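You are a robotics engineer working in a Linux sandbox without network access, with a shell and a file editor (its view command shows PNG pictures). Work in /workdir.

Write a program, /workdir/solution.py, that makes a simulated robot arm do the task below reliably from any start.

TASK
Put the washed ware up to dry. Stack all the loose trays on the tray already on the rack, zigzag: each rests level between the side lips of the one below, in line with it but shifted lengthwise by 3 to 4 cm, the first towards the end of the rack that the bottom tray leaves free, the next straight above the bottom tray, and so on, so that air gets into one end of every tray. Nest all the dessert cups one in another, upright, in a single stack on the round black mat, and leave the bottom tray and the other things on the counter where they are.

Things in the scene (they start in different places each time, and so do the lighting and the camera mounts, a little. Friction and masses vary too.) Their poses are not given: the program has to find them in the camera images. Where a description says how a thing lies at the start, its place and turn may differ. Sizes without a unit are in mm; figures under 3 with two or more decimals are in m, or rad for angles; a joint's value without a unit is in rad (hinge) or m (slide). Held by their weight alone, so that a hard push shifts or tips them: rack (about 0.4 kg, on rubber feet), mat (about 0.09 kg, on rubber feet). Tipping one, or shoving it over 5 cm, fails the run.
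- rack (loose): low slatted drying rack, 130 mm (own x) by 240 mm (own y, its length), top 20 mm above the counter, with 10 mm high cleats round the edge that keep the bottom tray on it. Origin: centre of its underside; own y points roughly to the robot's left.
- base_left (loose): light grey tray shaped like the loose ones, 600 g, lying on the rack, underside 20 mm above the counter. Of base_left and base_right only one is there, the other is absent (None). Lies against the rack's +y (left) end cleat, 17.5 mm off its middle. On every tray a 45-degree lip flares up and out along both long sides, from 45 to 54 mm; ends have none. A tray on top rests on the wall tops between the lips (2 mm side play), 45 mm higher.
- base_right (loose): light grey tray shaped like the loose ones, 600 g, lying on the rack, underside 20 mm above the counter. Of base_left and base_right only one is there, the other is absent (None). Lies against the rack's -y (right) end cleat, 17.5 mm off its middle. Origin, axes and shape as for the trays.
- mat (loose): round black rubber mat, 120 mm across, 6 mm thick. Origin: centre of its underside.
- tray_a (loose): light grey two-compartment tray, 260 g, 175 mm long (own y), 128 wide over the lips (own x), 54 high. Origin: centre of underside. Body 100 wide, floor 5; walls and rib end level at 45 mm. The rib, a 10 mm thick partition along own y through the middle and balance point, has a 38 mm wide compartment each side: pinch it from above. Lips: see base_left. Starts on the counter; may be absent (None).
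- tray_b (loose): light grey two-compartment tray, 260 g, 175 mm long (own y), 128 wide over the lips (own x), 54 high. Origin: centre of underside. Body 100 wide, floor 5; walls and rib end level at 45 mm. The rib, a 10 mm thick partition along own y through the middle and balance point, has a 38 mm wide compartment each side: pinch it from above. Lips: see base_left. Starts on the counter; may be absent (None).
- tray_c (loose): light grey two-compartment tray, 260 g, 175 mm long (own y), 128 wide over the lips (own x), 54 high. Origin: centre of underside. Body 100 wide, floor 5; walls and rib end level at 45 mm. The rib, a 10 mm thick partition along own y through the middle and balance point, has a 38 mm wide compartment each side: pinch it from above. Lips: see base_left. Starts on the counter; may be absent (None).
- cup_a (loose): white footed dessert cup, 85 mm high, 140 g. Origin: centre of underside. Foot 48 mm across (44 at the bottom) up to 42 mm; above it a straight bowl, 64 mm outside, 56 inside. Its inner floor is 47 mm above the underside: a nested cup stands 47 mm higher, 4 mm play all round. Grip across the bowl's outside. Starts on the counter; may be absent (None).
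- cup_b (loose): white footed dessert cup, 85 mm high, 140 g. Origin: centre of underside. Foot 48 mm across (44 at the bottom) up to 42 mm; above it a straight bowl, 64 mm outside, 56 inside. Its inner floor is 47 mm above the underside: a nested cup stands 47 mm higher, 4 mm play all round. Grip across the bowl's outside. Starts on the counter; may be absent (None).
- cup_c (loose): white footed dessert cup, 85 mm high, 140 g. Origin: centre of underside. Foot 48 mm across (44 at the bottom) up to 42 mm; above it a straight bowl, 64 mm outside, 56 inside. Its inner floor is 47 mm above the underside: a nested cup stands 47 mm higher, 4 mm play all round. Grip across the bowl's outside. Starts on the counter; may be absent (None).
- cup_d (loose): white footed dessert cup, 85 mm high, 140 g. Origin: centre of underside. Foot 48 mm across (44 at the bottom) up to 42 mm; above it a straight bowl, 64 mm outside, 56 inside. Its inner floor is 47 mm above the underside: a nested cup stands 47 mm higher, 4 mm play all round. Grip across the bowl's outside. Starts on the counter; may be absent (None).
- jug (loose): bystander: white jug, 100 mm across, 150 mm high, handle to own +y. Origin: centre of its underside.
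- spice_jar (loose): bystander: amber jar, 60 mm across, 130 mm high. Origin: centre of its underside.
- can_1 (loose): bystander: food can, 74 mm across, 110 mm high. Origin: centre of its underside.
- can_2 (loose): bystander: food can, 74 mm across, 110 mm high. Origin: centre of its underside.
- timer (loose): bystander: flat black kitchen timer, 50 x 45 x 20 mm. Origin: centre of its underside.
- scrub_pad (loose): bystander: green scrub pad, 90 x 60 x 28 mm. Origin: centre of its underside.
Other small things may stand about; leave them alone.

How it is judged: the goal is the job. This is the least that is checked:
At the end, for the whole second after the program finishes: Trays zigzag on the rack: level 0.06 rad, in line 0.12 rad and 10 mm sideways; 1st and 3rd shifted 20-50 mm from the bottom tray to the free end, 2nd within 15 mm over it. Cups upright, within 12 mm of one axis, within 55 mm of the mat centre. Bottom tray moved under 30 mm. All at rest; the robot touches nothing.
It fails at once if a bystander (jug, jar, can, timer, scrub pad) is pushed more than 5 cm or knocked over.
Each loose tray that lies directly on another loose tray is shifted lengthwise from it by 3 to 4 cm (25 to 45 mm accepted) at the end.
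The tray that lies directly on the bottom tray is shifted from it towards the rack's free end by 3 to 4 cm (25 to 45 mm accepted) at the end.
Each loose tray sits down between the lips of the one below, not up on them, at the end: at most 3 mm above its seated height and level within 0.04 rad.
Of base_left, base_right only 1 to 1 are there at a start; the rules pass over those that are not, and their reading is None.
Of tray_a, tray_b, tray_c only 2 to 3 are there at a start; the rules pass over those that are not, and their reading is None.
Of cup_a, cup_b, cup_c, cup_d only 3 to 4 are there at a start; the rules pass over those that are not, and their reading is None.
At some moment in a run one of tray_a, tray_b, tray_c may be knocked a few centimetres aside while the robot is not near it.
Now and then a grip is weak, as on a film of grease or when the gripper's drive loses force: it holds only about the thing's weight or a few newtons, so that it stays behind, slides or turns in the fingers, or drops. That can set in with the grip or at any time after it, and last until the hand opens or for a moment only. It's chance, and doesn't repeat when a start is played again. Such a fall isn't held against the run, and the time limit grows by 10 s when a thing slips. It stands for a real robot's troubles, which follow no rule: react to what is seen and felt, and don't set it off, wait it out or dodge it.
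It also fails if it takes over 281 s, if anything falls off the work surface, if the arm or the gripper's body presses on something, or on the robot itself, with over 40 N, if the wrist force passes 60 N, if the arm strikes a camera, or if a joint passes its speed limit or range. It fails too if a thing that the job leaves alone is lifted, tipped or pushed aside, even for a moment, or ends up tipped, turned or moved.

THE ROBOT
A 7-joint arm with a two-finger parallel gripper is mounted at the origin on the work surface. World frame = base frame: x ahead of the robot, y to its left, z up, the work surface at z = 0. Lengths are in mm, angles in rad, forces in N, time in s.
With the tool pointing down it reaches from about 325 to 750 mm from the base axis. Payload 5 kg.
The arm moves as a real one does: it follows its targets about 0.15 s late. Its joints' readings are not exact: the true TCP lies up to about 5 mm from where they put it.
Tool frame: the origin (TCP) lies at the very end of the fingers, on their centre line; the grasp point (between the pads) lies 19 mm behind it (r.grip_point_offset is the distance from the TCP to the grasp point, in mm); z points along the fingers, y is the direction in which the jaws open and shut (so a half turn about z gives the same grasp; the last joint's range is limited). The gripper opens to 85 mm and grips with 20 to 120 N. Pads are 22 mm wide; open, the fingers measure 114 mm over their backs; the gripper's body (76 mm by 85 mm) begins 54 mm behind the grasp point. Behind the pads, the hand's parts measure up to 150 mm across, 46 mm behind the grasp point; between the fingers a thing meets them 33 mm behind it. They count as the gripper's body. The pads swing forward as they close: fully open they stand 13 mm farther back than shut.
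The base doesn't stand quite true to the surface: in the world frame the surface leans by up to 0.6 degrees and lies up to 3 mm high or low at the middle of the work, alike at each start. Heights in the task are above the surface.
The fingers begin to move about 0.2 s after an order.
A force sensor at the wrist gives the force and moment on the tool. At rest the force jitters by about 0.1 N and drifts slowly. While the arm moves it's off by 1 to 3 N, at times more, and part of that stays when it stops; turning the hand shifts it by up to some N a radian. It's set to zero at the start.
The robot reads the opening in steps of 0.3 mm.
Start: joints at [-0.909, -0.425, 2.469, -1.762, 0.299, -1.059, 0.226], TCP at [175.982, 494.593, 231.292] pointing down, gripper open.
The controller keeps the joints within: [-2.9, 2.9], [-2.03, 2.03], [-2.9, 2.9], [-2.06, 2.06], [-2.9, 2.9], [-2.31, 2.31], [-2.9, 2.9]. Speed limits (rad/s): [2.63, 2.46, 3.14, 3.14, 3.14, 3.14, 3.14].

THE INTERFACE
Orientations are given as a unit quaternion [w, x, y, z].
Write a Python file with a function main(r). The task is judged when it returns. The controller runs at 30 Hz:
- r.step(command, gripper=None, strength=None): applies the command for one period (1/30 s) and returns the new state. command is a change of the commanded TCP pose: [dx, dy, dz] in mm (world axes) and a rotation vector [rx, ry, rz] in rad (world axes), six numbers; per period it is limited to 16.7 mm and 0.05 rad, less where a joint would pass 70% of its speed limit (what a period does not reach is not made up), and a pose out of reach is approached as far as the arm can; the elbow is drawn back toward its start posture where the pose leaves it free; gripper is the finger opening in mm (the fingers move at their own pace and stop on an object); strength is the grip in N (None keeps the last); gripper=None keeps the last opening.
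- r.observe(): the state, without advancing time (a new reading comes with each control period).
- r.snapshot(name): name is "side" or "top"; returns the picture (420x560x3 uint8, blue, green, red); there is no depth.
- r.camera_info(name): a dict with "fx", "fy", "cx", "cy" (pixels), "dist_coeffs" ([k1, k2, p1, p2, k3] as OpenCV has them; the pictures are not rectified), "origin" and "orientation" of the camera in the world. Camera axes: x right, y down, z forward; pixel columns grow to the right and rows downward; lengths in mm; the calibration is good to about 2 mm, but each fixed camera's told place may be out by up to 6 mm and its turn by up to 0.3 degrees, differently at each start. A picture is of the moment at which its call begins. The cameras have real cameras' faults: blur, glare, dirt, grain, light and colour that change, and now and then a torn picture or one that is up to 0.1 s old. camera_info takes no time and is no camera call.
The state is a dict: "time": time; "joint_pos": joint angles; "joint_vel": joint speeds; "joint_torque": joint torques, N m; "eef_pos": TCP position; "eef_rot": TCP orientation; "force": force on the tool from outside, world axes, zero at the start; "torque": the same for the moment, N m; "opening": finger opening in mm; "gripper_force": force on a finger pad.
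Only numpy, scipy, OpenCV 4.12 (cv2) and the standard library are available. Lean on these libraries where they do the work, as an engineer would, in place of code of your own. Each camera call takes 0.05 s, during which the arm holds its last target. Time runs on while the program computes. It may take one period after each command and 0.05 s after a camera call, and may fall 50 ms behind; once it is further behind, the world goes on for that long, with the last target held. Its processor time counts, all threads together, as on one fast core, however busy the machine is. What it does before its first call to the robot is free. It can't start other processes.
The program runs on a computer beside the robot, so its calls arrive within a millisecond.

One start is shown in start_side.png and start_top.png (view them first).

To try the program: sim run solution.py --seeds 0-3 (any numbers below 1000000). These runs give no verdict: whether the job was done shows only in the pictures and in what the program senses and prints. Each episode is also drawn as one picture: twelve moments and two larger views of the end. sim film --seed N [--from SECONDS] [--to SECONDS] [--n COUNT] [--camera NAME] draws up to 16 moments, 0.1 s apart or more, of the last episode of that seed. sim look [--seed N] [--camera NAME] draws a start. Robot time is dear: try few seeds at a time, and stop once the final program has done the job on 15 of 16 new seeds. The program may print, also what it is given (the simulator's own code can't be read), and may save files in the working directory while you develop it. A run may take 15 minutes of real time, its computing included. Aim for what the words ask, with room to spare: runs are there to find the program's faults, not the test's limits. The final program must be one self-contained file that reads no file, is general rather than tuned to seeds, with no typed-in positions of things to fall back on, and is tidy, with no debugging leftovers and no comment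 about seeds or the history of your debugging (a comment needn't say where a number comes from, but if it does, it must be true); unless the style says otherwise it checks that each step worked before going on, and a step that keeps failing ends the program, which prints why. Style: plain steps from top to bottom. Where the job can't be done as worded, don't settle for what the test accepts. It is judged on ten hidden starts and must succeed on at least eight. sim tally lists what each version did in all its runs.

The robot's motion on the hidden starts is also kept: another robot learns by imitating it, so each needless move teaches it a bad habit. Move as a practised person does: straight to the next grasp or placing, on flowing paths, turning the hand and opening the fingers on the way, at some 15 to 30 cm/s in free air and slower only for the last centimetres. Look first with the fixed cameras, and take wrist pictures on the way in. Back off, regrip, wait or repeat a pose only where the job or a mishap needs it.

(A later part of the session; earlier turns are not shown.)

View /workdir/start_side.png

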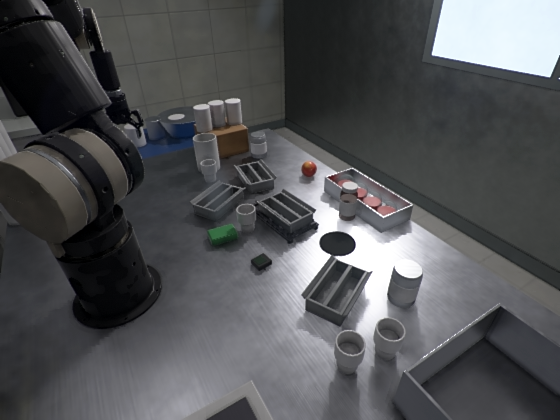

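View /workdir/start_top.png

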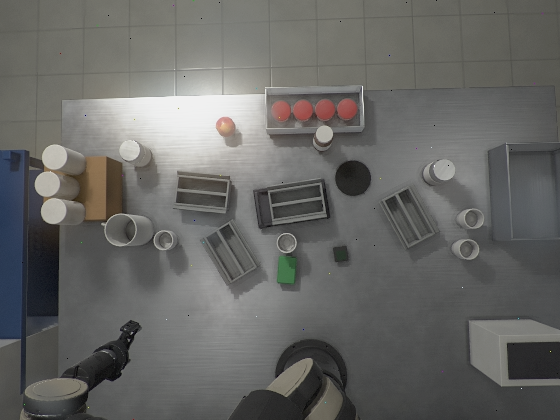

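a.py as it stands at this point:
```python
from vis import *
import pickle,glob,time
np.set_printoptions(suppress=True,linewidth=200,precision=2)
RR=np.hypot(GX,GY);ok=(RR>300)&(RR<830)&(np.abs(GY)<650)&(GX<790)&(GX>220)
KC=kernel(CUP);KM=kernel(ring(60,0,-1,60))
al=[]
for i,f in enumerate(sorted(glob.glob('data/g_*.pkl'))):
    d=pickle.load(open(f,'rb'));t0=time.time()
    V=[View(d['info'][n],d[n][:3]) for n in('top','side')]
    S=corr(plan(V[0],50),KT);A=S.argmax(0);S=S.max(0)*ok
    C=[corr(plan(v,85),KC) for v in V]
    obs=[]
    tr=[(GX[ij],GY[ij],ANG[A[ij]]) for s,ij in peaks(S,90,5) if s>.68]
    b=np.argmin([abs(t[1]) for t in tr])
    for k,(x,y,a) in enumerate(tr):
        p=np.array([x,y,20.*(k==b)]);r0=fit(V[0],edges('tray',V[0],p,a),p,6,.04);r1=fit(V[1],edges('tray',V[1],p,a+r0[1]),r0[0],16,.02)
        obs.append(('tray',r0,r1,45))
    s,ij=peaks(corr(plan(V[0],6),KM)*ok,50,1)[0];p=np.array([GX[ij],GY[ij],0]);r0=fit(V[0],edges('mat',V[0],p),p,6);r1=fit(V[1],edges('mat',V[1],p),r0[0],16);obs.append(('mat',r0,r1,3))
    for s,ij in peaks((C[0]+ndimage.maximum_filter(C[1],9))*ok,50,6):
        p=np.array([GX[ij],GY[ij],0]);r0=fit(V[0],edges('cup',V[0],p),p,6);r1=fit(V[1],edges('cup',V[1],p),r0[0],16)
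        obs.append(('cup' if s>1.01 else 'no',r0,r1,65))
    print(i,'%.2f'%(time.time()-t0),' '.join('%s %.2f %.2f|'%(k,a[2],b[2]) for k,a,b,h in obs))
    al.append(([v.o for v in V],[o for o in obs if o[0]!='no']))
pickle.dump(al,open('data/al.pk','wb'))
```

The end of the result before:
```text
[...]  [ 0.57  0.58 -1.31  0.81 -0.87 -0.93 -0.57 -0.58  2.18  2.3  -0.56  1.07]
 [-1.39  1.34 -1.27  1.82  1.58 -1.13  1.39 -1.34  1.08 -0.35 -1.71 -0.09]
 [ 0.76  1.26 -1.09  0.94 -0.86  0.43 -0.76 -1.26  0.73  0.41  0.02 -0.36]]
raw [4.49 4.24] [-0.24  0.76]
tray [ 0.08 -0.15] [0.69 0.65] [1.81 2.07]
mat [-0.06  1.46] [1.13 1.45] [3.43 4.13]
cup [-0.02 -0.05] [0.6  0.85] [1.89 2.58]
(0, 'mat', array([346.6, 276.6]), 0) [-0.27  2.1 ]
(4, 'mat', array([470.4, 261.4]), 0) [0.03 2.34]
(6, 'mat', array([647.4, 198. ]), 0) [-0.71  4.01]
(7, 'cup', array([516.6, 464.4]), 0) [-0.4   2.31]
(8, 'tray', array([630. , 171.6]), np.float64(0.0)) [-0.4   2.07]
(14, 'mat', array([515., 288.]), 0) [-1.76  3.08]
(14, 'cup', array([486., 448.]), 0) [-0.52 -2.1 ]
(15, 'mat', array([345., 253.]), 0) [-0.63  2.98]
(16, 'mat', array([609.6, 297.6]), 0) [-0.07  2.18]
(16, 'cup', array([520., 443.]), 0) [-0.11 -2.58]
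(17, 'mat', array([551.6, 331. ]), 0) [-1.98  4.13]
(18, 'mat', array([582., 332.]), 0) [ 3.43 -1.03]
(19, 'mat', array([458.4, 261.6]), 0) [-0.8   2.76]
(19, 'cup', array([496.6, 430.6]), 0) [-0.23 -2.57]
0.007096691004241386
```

```bash
cd /workdir; cat > solution.py <<'E'
"""Nest the dessert cups on the mat and stack the trays zigzag on the rack. Units: mm, rad, N, s."""
from collections import deque
from dataclasses import dataclass

import cv2
import numpy as np
from scipy import fft, ndimage
from scipy.spatial.transform import Rotation

cv2.setNumThreads(1)

DT = 1 / 30
UP = np.array([0., 0., 1.])


class Failure(Exception):
    """The job cannot go on."""


def surface(p):
    """Height of the counter, which leans a little in the robot's frame."""
    return 1.7 + 0.0043 * (p[0] - 550) - 0.0015 * p[1]


def heading(angle):
    return np.array([np.cos(angle), np.sin(angle), 0.])


def azimuth(p):
    return np.arctan2(p[1], p[0])


def half_turns(angle):
    """The angle brought within +-pi/2: trays and grasps are the same after a half turn."""
    return (angle + np.pi / 2) % np.pi - np.pi / 2


def gap(a, b):
    """Horizontal distance."""
    return np.linalg.norm((a - b)[..., :2], axis=-1)


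# ---------------------------------------------------------------- shapes

# Round things: (radius, bottom, top) of each section, and the radius of the bore.
ROUND = {
    'cup': ([(23, 0, 42), (32, 42, 85)], 28),
    'can': ([(37, 0, 110)], 0),
    'jug': ([(50, 0, 150)], 46),
    'jar': ([(30, 0, 105), (27, 110, 130)], 0),
    'mat': ([(60, 0, 6)], 0),
}
HEIGHT = {'tray': 54, **{kind: shape[0][-1][2] for kind, shape in ROUND.items()}}
MARK = {'tray': 45, 'cup': 65}          # height of the point that a picture pins down
GRIP_HEIGHT = {'tray': 18, 'cup': 45}   # TCP above the underside
GRIP_WIDTH = {'tray': 10, 'cup': 64}
OPENING = {'tray': 33, 'cup': 85}
PITCH = {'tray': 45, 'cup': 47}         # rise per layer in a stack
RACK_TOP = 20
ZIGZAG = 35


@dataclass(eq=False)
class Thing:
    kind: str
    pos: np.ndarray     # centre of the underside
    yaw: float = 0.     # of a tray's length
    score: float = 0.

    def distance(self, points):
        """Horizontal distance from the points to the outline."""
        if self.kind != 'tray':
            return gap(points, self.pos) - max(s[0] for s in ROUND[self.kind][0])
        d = points - self.pos
        along, across = np.abs(d @ heading(self.yaw)), np.abs(d @ heading(self.yaw + np.pi / 2))
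        return np.hypot(np.maximum(along - 88, 0), np.maximum(across - 64, 0))

    @property
    def top(self):
        return self.pos[2] + HEIGHT[self.kind]


# An edge is a row: point (3), tangent (3), sign (+1 brighter to the left, -1 to the right, 0 either).

def line(a, b, sign, spacing=6.):
    a, b = np.array(a, float), np.array(b, float)
    length = np.linalg.norm(b - a)
    n = max(2, int(length / spacing))
    return np.c_[a + np.outer((np.arange(n) + .5) / n, b - a), np.tile((b - a) / length, (n, 1)), np.full(n, sign)]


def arc(radius, z, sign, start=0., span=2 * np.pi):
    n = max(3, int(radius * span / 5))
    a = start + (np.arange(n) + .5) / n * span
    c, s, zero = np.cos(a), np.sin(a), np.zeros(n)
    return np.c_[radius * c, radius * s, zero + z, -s, c, zero, zero + sign]


def turned(edges, rotvec):
    m = Rotation.from_rotvec(rotvec).as_matrix()
    return np.c_[edges[:, :3] @ m.T, edges[:, 3:6] @ m.T, edges[:, 6]]


def compartment(y0, y1):
    corners = [(-80.5, y0, 45), (80.5, y0, 45), (80.5, y1, 45), (-80.5, y1, 45)]
    return np.vstack([line(corners[i - 1], corners[i], -1) for i in range(4)])


TRAY_EDGES = np.vstack([compartment(5, 43), compartment(-43, -5)])


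def round_edges(kind, eye):
    """Edges of an upright round thing at the origin that show from the point eye."""
    sections, bore = ROUND[kind]
    bearing, distance = azimuth(eye), np.hypot(*eye[:2])
    edges = []
    if distance > 150:
        for radius, z0, z1 in sections:
            half = np.arccos(radius / distance)
            edges.append(arc(radius, z0, 0, bearing - half, 2 * half))
            for side in (-half, half):
                foot = radius * heading(bearing + side)
                edges.append(line(foot + z0 * UP, foot + z1 * UP, 0, 5 * np.linalg.norm(eye) / distance))
    radius, _, top = sections[-1]
    edges.append(arc(radius + .5, top, 0))
    if bore:
        edges.append(arc(bore - 1, top, -1))
    edges = np.vstack(edges)
    rays = edges[:, None, :3] + np.arange(4, 100, 6.)[:, None] * eye / np.linalg.norm(eye)
    off_axis, z = np.hypot(rays[..., 0], rays[..., 1]), rays[..., 2]
    hidden = np.any([(off_axis < radius - 1) & (z > z0) & (z < z1) for radius, z0, z1 in sections], axis=(0, 2))
    return edges[~hidden]


# ---------------------------------------------------------------- pictures

CELL = 3.
GRID = np.stack(np.meshgrid(np.arange(150, 870, CELL), np.arange(-720, 720, CELL), [0.], indexing='ij'), -1)[:, :, 0]
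WORK_AREA = (GRID[..., 0] > 220) & (GRID[..., 0] < 830) & (np.abs(GRID[..., 1]) < 690)


def kernel(edges, power=1):
    """Spectrum of flat edges on the grid; with power 2 it ignores which side is brighter."""
    image = np.zeros(GRID.shape[:2], np.complex64)
    normal = (1j * (edges[:, 3] + 1j * edges[:, 4]) * edges[:, 6]) ** power / len(edges)
    cell, part = np.divmod(edges[:, :2] / CELL, 1)
    for corner in np.ndindex(2, 2):
        np.add.at(image, tuple((cell.astype(int) + corner).T), normal * np.abs(1 - part - corner).prod(1))
    return np.conj(fft.fft2(image))


TRAY_YAWS = np.arange(48) * np.pi / 48
TRAY_KERNELS = np.array([kernel(turned(TRAY_EDGES, yaw * UP)) for yaw in TRAY_YAWS])
RIM_KERNELS = {
    'cup': (kernel(np.vstack([arc(27, 0, -1), arc(33, 0, 1)])), 1),
    'jug': (kernel(np.vstack([arc(45, 0, -1), arc(51, 0, 1)])), 1),
    'can': (kernel(arc(37, 0, 1), 2), 2),
    'jar': (kernel(arc(27, 0, 1), 2), 2),
    'mat': (kernel(arc(60, 0, -1)), 1),
}


def peaks(scores, count, spacing):
    """The best places of a score map, as (score, cell)."""
    scores, found = scores * WORK_AREA, []
    for _ in range(count):
        cell = np.unravel_index(scores.argmax(), scores.shape)
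        found.append((scores[cell], cell))
        n = int(spacing / CELL)
        scores[max(cell[0] - n, 0):cell[0] + n, max(cell[1] - n, 0):cell[1] + n] = -1
    return found


class View:
    """A picture, with the camera that took it and the parts of the arm that stand in its way."""

    def __init__(self, name, info, frames, blockers, correction):
        self.name, self.blockers, self.correction = name, blockers, correction
        self.eye = info['origin'] - correction[:3]
        self.axes = (Rotation.from_rotvec(-correction[3:] / 1000)
                     * Rotation.from_quat(info['orientation'], scalar_first=True)).as_matrix()
        self.focal, self.centre = np.array([info['fx'], info['fy']]), np.array([info['cx'], info['cy']])
        self.distortion = info['dist_coeffs']
        greys = [cv2.cvtColor(frame, cv2.COLOR_BGR2GRAY) for frame in frames]
        grey = greys[0] if len(greys) == 1 else np.sort(greys, axis=0)[len(greys) // 2]
        around = np.array([[1, 1, 1], [1, 0, 1], [1, 1, 1]], np.uint8)
        grey = np.clip(grey, cv2.subtract(cv2.erode(grey, around), 8), cv2.add(cv2.dilate(grey, around), 8))
        self.log = cv2.log(grey.astype(np.float32) + 25)
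        self.gradient = cv2.merge([cv2.Scharr(self.log, -1, *d, scale=1 / 32) for d in ((1, 0), (0, 1))])

    def project(self, points):
        c = (points - self.eye) @ self.axes
        x = c[..., :2] / c[..., 2:]
        r2 = (x * x).sum(-1, keepdims=True)
        k1, k2, p1, p2, k3 = self.distortion
        p = np.array([p2, p1])
        return (x * (1 + r2 * (k1 + r2 * (k2 + r2 * k3)) + 2 * (x @ p)[..., None]) + p * r2) * self.focal + self.centre

    def sees(self, points):
        """Which of the points are not behind the arm."""
        centres, radii = self.blockers[:, :3] - self.eye, self.blockers[:, 3]
        rays = points - self.eye
        lengths = np.linalg.norm(rays, axis=1, keepdims=True)
        along = np.minimum(rays / lengths @ centres.T, lengths)
        miss = (centres ** 2).sum(1) - 2 * along * (rays / lengths @ centres.T) + along ** 2
        return (miss > radii ** 2).all(1)

    def correlate(self, height, kernels, power=1):
        """How well flat edges at this height fit at each place of the grid."""
        pixels = cv2.resize(self.project(GRID[1::3, 1::3] + height * UP).astype(np.float32), None, fx=3, fy=3)
        plan = cv2.remap(self.log, pixels, None, cv2.INTER_CUBIC, borderMode=cv2.BORDER_REPLICATE)
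        g = (cv2.Scharr(plan, -1, 0, 1) + 1j * cv2.Scharr(plan, -1, 1, 0)) / 32
        g = (g / np.sqrt(np.abs(g) ** 2 + .02 ** 2)) ** power
        return fft.ifft2(fft.fft2(g.astype(np.complex64)) * kernels).real

    def fit(self, thing, reach=8., turn=.04):
        """Slide the thing's edges over the picture, at its height; returns it as seen, or None if hidden."""
        is_tray = thing.kind == 'tray'
        edges = turned(TRAY_EDGES, thing.yaw * UP) if is_tray else round_edges(thing.kind, self.eye - thing.pos)
        visible = self.sees(thing.pos + edges[:, :3])
        if visible.mean() < .35:
            return None
        edges = edges[visible]
        points, sign = thing.pos + edges[:, :3], edges[:, 6]
        pixels = self.project(points)
        tangent = self.project(points + edges[:, 3:6]) - pixels
        tx, ty = (tangent / np.linalg.norm(tangent, axis=1, keepdims=True)).T.astype(np.float32)
        moves = [heading(0), heading(np.pi / 2)] + [np.cross(UP / 100, edges[:, :3])] * is_tray
        flow = np.array([(self.project(points + move) - pixels).ravel() for move in moves])

        def score(shifts, faint):
            at = (pixels + (shifts @ flow).reshape(len(shifts), -1, 2)).astype(np.float32)
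            gx, gy = cv2.split(cv2.remap(self.gradient, at, None, cv2.INTER_CUBIC))
            across, along = gx * ty - gy * tx, gx * tx + gy * ty
            match = np.where(sign == 0, np.abs(across) - np.abs(along), across * sign)
            return (match / np.sqrt(gx * gx + gy * gy + faint ** 2)).mean(1)

        def lattice(*axes):
            return np.stack(np.meshgrid(*axes[:len(moves)]), -1).reshape(-1, len(moves))

        steps = np.arange(-reach, reach + .1, 2)
        shifts = lattice(steps, steps, np.linspace(-turn, turn, 3) * 100)
        best = shifts[score(shifts, .03).argmax()]
        for step in (1., .35):
            steps = np.arange(-2, 3) * step
            shifts = best + lattice(steps, steps, steps)
            best = shifts[score(shifts, .1).argmax()]
        return Thing(thing.kind, thing.pos + [best[0], best[1], 0], thing.yaw + is_tray * best[-1] / 100,
                     score(best[None], .015)[0])


def standing(kind, cell, yaw=0., height=0.):
    return Thing(kind, GRID[cell] + (surface(GRID[cell]) + height) * UP, yaw)


def find_trays(view, height=0.):
    scores = view.correlate(height + 48, TRAY_KERNELS)
    guesses = [standing('tray', cell, TRAY_YAWS[scores[:, cell[0], cell[1]].argmax()], height)
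               for score, cell in peaks(scores.max(0), 5, 65) if score > .5]
    return [tray for tray in map(view.fit, guesses) if tray and tray.score > .8]


def find_round(kind, top, side, count):
    """Candidates for a round thing, best first, scored in both pictures."""
    scores = top.correlate(HEIGHT[kind], *RIM_KERNELS[kind])
    if kind == 'cup':
        scores = (scores + ndimage.maximum_filter(side.correlate(HEIGHT[kind], *RIM_KERNELS[kind]), 9)) / 2
    found = []
    for score, cell in peaks(scores, count, 40):
        above = top.fit(standing(kind, cell), 6)
        aside = above and side.fit(above, 16)
        if aside:
            above.score = (2 * score + above.score + aside.score) / 4
            found.append(above)
    return sorted(found, key=lambda thing: -thing.score)


# ---------------------------------------------------------------- the arm

JOINT_AXES = np.array([[0, 0, 1], [0, 1, 0], [0, 0, 1], [0, -1, 0], [0, 0, 1], [0, -1, 0], [0, 0, 1.]])
LINKS = np.array([[0, 0, 362.65], [0, 110.5, 0], [0, 0, 421.18], [0, -95.67, 0], [0, 0, 340.23], [0, -69.2, 0],
                  [0, 0, 372.91]])


def chain(q):
    """The ends of the links, and how the TCP moves with each joint."""
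    frame, ends, axes = np.eye(3), [np.zeros(3)], []
    for axis, link, turn in zip(JOINT_AXES, LINKS, Rotation.from_rotvec(JOINT_AXES * q[:, None]).as_matrix()):
        axes.append(frame @ axis)
        frame = frame @ turn
        ends.append(ends[-1] + frame @ link)
    ends = np.array(ends)
    return ends, np.cross(axes, ends[-1] - ends[:-1]).T


def hand_down(yaw):
    """Tool pointing down; the pads' width lies along the yaw and the jaws move across it."""
    return Rotation.from_rotvec(yaw * UP) * Rotation.from_rotvec([np.pi, 0, 0])


class Arm:
    """Leads the hand along smooth paths. Poses are (x, y, z, yaw), corrected for the joints' offsets."""

    def __init__(self, r):
        self.r = r
        self.joint_offsets = np.zeros(7)
        self.correction = np.zeros(3)
        self.read(r.observe())
        self.turn = Rotation.from_quat(self.state['eef_rot'], scalar_first=True)
        self.goal = np.r_[self.state['eef_pos'], azimuth(self.turn.apply([1, 0, 0]))]
        self.sent = self.goal[:3].copy()
        self.recent = deque([self.goal] * 6, 6)
        self.history = deque([(self.state['time'] - 1, self.sent, self.goal[3])], 20)
        self.opening, self.strength = None, 60
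        self.forces = deque([self.state['force']] * 3, 3)

    def read(self, state):
        self.state = state
        self.ends, self.jacobian = chain(state['joint_pos'])

    @property
    def pos(self):
        return self.state['eef_pos'] + self.jacobian @ self.joint_offsets

    @property
    def force(self):
        return np.mean(self.forces, 0)

    def blockers(self):
        """Balls (x, y, z, radius) that cover the arm and the hand."""
        e, tcp = self.ends, self.pos
        jaw, half = heading(self.goal[3] + np.pi / 2), self.state['opening'] / 2
        rods = [(e[0], e[1], 105), (e[1], e[2], 115), (e[2], e[3], 90), (e[3], e[4], 100), (e[4], e[5], 75),
                (e[5], e[6], 75), (e[6], tcp + 115 * UP, 46)]
        for side in (jaw, -jaw):
            rods += [(tcp + (half + 7) * side + 14 * UP, tcp + (half + 7) * side + 50 * UP, 16),
                     (tcp + (half + 15) * side + 62 * UP, tcp + 35 * side + 110 * UP, 24)]
        return np.vstack([np.c_[np.linspace(a, b, n), np.full(n, radius)] for a, b, radius in rods
                          for n in [int(np.linalg.norm(b - a) / radius * 1.5) + 2]])

    def step(self, goal=None, trim=True):
        """One control period towards the goal."""
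        if goal is not None:
            self.goal = np.array(goal, float)
        self.recent.append(self.goal)
        pose = np.mean(self.recent, 0)
        self.correction += .2 * (self.jacobian @ self.joint_offsets - self.correction)
        target, turn = pose[:3] - self.correction, hand_down(pose[3])
        move, twist = target - self.sent, (turn * self.turn.inv()).as_rotvec()
        self.history.append((self.state['time'], target, pose[3]))
        if trim:
            times, places, yaws = map(np.array, zip(*self.history))
            then = self.state['time'] - .165
            behind = np.array([np.interp(then, times, c) for c in places.T]) - self.state['eef_pos']
            actual = Rotation.from_quat(self.state['eef_rot'], scalar_first=True)
            askew = (hand_down(np.interp(then, times, yaws)) * actual.inv()).as_rotvec()
            slow = np.linalg.norm(places[-1] - places[max(-len(places), -10)]) < 30 and np.linalg.norm(twist) < .005
            gain = .07 if slow else .04 * (np.linalg.norm(behind) > 12)
            move, twist = move + gain * behind, twist + gain * askew
        self.sent, self.turn = target, turn
        self.read(self.r.step(np.r_[move, twist], gripper=self.opening, strength=self.strength))
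        self.forces.append(self.state['force'])

    def wait(self, seconds, trim=True):
        for _ in range(round(seconds / DT)):
            self.step(trim=trim)

    def halt(self):
        """Hold the hand where it is."""
        self.goal = np.r_[self.state['eef_pos'] + self.correction, self.goal[3]]
        self.recent.extend([self.goal] * 6)

    def follow(self, path, first=20., last=20., caps=None):
        """Yield after each period along a dense path of poses, starting and ending at the given speeds."""
        step = np.diff(path, axis=0)
        length = np.maximum(np.linalg.norm(step[:, :3], axis=1), 1e-6)
        bend = np.linalg.norm(np.gradient(step[:, :3] / length[:, None], axis=0), axis=1) / length
        speed = np.minimum(300, np.minimum(np.sqrt(900 / (bend + 1e-9)), 1.1 * length / (np.abs(step[:, 3]) + 1e-9)))
        radius = np.hypot(path[1:, 0], path[1:, 1])
        inward = np.maximum(-np.gradient(radius) / length, 1e-3)
        speed = np.minimum(speed, np.interp(radius, [480, 540], [110, 300]) / inward)
        speed[0], speed[-1] = min(speed[0], first), min(speed[-1], last)
        s = np.cumsum(length)
        speed = np.sqrt((speed ** 2 + 2 * 600 * np.abs(s - s[:, None])).min(1))
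        times = np.r_[0, np.cumsum(length / speed)]
        for t in np.arange(DT, times[-1] + DT, DT):
            self.step([np.interp(t, times, c) for c in path.T])
            yield times[-1] - t


def route(start, end, rise, fall, obstacles, load):
    """A dense path that goes up, over whatever is in the way, and down; the hand turns in between."""
    u = np.linspace(0, 1, 60)[:, None]
    track = start[:3] + u * (end - start)[:3]
    radius = np.hypot(track[:, 0], track[:, 1])
    if radius.min() < min(radius[0], radius[-1], 510):
        bearing = azimuth(start) + u * (azimuth(end) - azimuth(start))
        circle = np.c_[np.cos(bearing), np.sin(bearing), 0 * u] * (radius[0] + u * (radius[-1] - radius[0]))
        for share in np.linspace(0, 1, 11):
            bowed = track + share * (circle - track)
            if np.hypot(bowed[:, 0], bowed[:, 1]).min() >= min(radius[0], radius[-1], 510) - 1:
                break
        track = bowed
    need = start[2] + rise + u[:, 0] * (end[2] + fall - start[2] - rise)
    for radius, below in [(58, 0), (78, -60)] + load:
        for thing in obstacles:
            need = np.maximum(need, (thing.distance(track) < radius + 15) * (thing.top + below + 28))
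    corners = [0]
    while corners[-1] < len(need) - 1:
        i = corners[-1]
        slopes = (need[i + 1:] - need[i]) / np.arange(1, len(need) - i)
        corners.append(len(need) - 1 - slopes[::-1].argmax())
    track[:, 2] = np.interp(np.arange(len(need)), corners, need[corners])
    return rounded(np.vstack([start, np.c_[track, start[3] + u * (end[3] - start[3])], end]))


def rounded(path, blur=16.):
    s = np.r_[0, np.cumsum(np.linalg.norm(np.diff(path, axis=0) * [1, 1, 1, 20], axis=1))]
    n = int(s[-1] / 3) + 4
    dense = np.array([np.interp(np.linspace(0, s[-1], n), s, c) for c in path.T]).T
    padded = np.pad(dense, ((30, 30), (0, 0)), 'reflect', reflect_type='odd')
    return ndimage.gaussian_filter1d(padded, blur / 3, axis=0)[30:-30]
E
cat > rec.py <<'E'
import numpy as np, pickle, time, os
class Rec:
    def __init__(s,r): s.r=r; s.log=[]; s.pics=[]; s.info={n:r.camera_info(n) for n in('top','side')}; s.grip_point_offset=r.grip_point_offset; s.notes=[]
    def step(s,c,gripper=None,strength=None):
        st=s.r.step(c,gripper=gripper,strength=strength); s.log.append((np.array(c),gripper,st)); return st
    def observe(s): return s.r.observe()
    def camera_info(s,n): return s.r.camera_info(n)
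    def snapshot(s,n):
        st=s.r.observe(); im=s.r.snapshot(n); s.pics.append((n,st,im)); return im
    def save(s,tag='r'):
        f='data/%s_%d.pk'%(tag,round(s.info['top']['origin'][2]*100)); pickle.dump((s.log,s.pics,s.info,s.notes),open(f,'wb')); print('saved',f)
E
cat > a.py <<'E'
from solution import *
import pickle,glob,time
np.set_printoptions(suppress=True,linewidth=200,precision=2)
class Fake:
    def __init__(s,st):s.st=st
    def observe(s):return s.st
out=[]
for i,f in enumerate(sorted(glob.glob('data/g_*.pkl'))):
    d=pickle.load(open(f,'rb'));t0=time.time()
    arm=Arm(Fake(d['state']))
    top,side=[View(n,d['info'][n],d[n][:3],arm.blockers(),np.zeros(6)) for n in('top','side')]
    tr=find_trays(top);F={k:find_round(k,top,side,n) for k,n in(('cup',7),('can',6),('jug',3),('jar',5),('mat',2))}
    print(i,'%.2f'%(time.time()-t0),np.array([t.score for t in tr]),*[(k,str(np.array([t.score for t in v][:5]))) for k,v in F.items()])
    im=d['top'][0].copy()
    for k,n,c in(('can',2,(0,0,255)),('jug',1,(0,255,0)),('jar',1,(255,0,0)),('mat',1,(0,255,255))):
        for t in F[k][:n]:
            for u in top.project(round_edges(k,top.eye-t.pos)[:,:3]+t.pos): cv2.circle(im,u.round().astype(int),0,c)
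    out.append(im[100:330,40:520])
cv2.imwrite('pics/a.png',np.vstack([np.hstack(out[i:i+4]) for i in range(0,20,4)]))
E
OMP_NUM_THREADS=1 python3 a.py
```

View /workdir/pics/a.png

```text
0 0.21 [0.99 0.99 0.98] ('cup', '[0.82 0.79 0.74 0.45 0.38]') ('can', '[0.71 0.54 0.54 0.43 0.42]') ('jug', '[0.8  0.21 0.2 ]') ('jar', '[0.8  0.75 0.66 0.65 0.57]') ('mat', '[0.94 0.57]')
1 0.15 [0.98 0.97 0.98 0.96] ('cup', '[0.86 0.82 0.62 0.43 0.43]') ('can', '[0.65 0.65 0.49 0.45 0.44]') ('jug', '[0.77 0.24 0.22]') ('jar', '[0.82 0.67 0.64 0.61 0.56]') ('mat', '[0.89 0.49]')
2 0.15 [0.98 0.98 0.97 0.98] ('cup', '[0.86 0.83 0.76 0.61 0.42]') ('can', '[0.69 0.48 0.47 0.45 0.41]') ('jug', '[0.74 0.24 0.22]') ('jar', '[0.8  0.74 0.67 0.63 0.59]') ('mat', '[0.96 0.55]')
3 0.15 [0.97 0.96 0.96] ('cup', '[0.81 0.77 0.72 0.64 0.46]') ('can', '[0.58 0.55 0.54 0.51 0.49]') ('jug', '[0.76 0.25 0.21]') ('jar', '[0.81 0.63 0.55 0.53 0.53]') ('mat', '[0.88 0.5 ]')
4 0.14 [0.99 0.99 0.99 0.97] ('cup', '[0.87 0.87 0.87 0.73 0.45]') ('can', '[0.63 0.63 0.54 0.47 0.47]') ('jug', '[0.69 0.25 0.19]') ('jar', '[0.8  0.69 0.66 0.65 0.63]') ('mat', '[0.96 0.51]')
5 0.14 [0.98 0.97 0.98] ('cup', '[0.82 0.8  0.71 0.69 0.39]') ('can', '[0.6  0.58 0.54 0.48 0.47]') ('jug', '[0.66 0.24 0.16]') ('jar', '[0.79 0.66 0.65 0.62 0.54]') ('mat', '[0.9  0.45]')
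6 0.15 [0.98 0.99 0.98 0.95] ('cup', '[0.83 0.77 0.68 0.43 0.43]') ('can', '[0.62 0.59 0.57 0.52 0.47]') ('jug', '[0.65 0.26 0.23]') ('jar', '[0.81 0.67 0.66 0.58 0.5 ]') ('mat', '[0.94 0.5 ]')
7 0.14 [0.99 0.99 0.98] ('cup', '[0.83 0.83 0.8  0.42 0.41]') ('can', '[0.59 0.56 0.52 0.49 0.47]') ('jug', '[0.79 0.19 0.18]') ('jar', '[0.8  0.68 0.66 0.62 0.57]') ('mat', '[0.86 0.5 ]')
8 0.15 [0.97 0.99 0.98] ('cup', '[0.85 0.81 0.81 0.72 0.45]') ('can', '[0.66 0.55 0.53 0.52 0.45]') ('jug', '[0.72 0.27 0.23]') ('jar', '[0.77 0.74 0.68 0.66 0.63]') ('mat', '[0.96 0.48]')
9 0.16 [0.98 0.99 0.98 0.98] ('cup', '[0.87 0.86 0.62 0.44 0.37]') ('can', '[0.66 0.52 0.47 0.43 0.38]') ('jug', '[0.67 0.23 0.2 ]') ('jar', '[0.77 0.69 0.64 0.58 0.49]') ('mat', '[0.94 0.48]')
10 0.15 [0.99 0.94 0.96] ('cup', '[0.77 0.77 0.7  0.45 0.44]') ('can', '[0.62 0.57 0.54 0.48 0.46]') ('jug', '[0.81 0.21 0.2 ]') ('jar', '[0.83 0.61 0.57 0.53 0.51]') ('mat', '[0.88 0.53]')
11 0.15 [0.99 0.99 0.98 0.91] ('cup', '[0.77 0.66 0.64 0.4  0.39]') ('can', '[0.64 0.54 0.53 0.44 0.4 ]') ('jug', '[0.48 0.21 0.16]') ('jar', '[0.74 0.63 0.63 0.61 0.45]') ('mat', '[0.94 0.51]')
12 0.16 [0.99 0.98 0.98 0.96] ('cup', '[0.74 0.72 0.7  0.43 0.43]') ('can', '[0.66 0.64 0.54 0.52 0.48]') ('jug', '[0.76 0.25 0.24]') ('jar', '[0.8  0.67 0.65 0.64 0.53]') ('mat', '[0.9  0.55]')
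13 0.15 [0.98 0.98 0.98 0.97] ('cup', '[0.86 0.86 0.83 0.59 0.46]') ('can', '[0.57 0.56 0.5  0.46 0.42]') ('jug', '[0.64 0.25 0.21]') ('jar', '[0.8  0.68 0.64 0.62 0.6 ]') ('mat', '[0.91 0.48]')
14 0.15 [0.98 0.99 0.98] ('cup', '[0.8  0.77 0.75 0.75 0.44]') ('can', '[0.63 0.56 0.55 0.47 0.45]') ('jug', '[0.8  0.25 0.2 ]') ('jar', '[0.68 0.68 0.67 0.61 0.59]') ('mat', '[0.92 0.49]')
15 0.15 [0.99 0.98 0.99 0.99] ('cup', '[0.82 0.81 0.71 0.46 0.38]') ('can', '[0.64 0.64 0.48 0.47 0.46]') ('jug', '[0.75 0.21 0.19]') ('jar', '[0.73 0.7  0.65 0.61 0.5 ]') ('mat', '[0.96 0.48]')
16 0.15 [0.98 0.99 0.97] ('cup', '[0.77 0.74 0.67 0.51 0.4 ]') ('can', '[0.63 0.63 0.51 0.46 0.4 ]') ('jug', '[0.76 0.25 0.25]') ('jar', '[0.83 0.74 0.66 0.62 0.52]') ('mat', '[0.95 0.39]')
17 0.16 [0.99 0.97 0.97 0.94] ('cup', '[0.72 0.71 0.62 0.41 0.39]') ('can', '[0.59 0.59 0.56 0.49 0.49]') ('jug', '[0.74 0.26 0.23]') ('jar', '[0.7  0.63 0.62 0.61 0.51]') ('mat', '[0.94 0.56]')
18 0.16 [0.98 0.99 0.99 0.97] ('cup', '[0.9  0.89 0.89 0.67 0.47]') ('can', '[0.71 0.63 0.54 0.47 0.46]') ('jug', '[0.71 0.23 0.22]') ('jar', '[0.8  0.73 0.65 0.65 0.65]') ('mat', '[0.83 0.55]')
19 0.16 [0.98 0.99 0.95] ('cup', '[0.74 0.67 0.59 0.52 0.46]') ('can', '[0.68 0.67 0.54 0.46 0.43]') ('jug', '[0.81 0.18 0.18]') ('jar', '[0.76 0.7  0.68 0.65 0.53]') ('mat', '[0.96 0.52]')
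```

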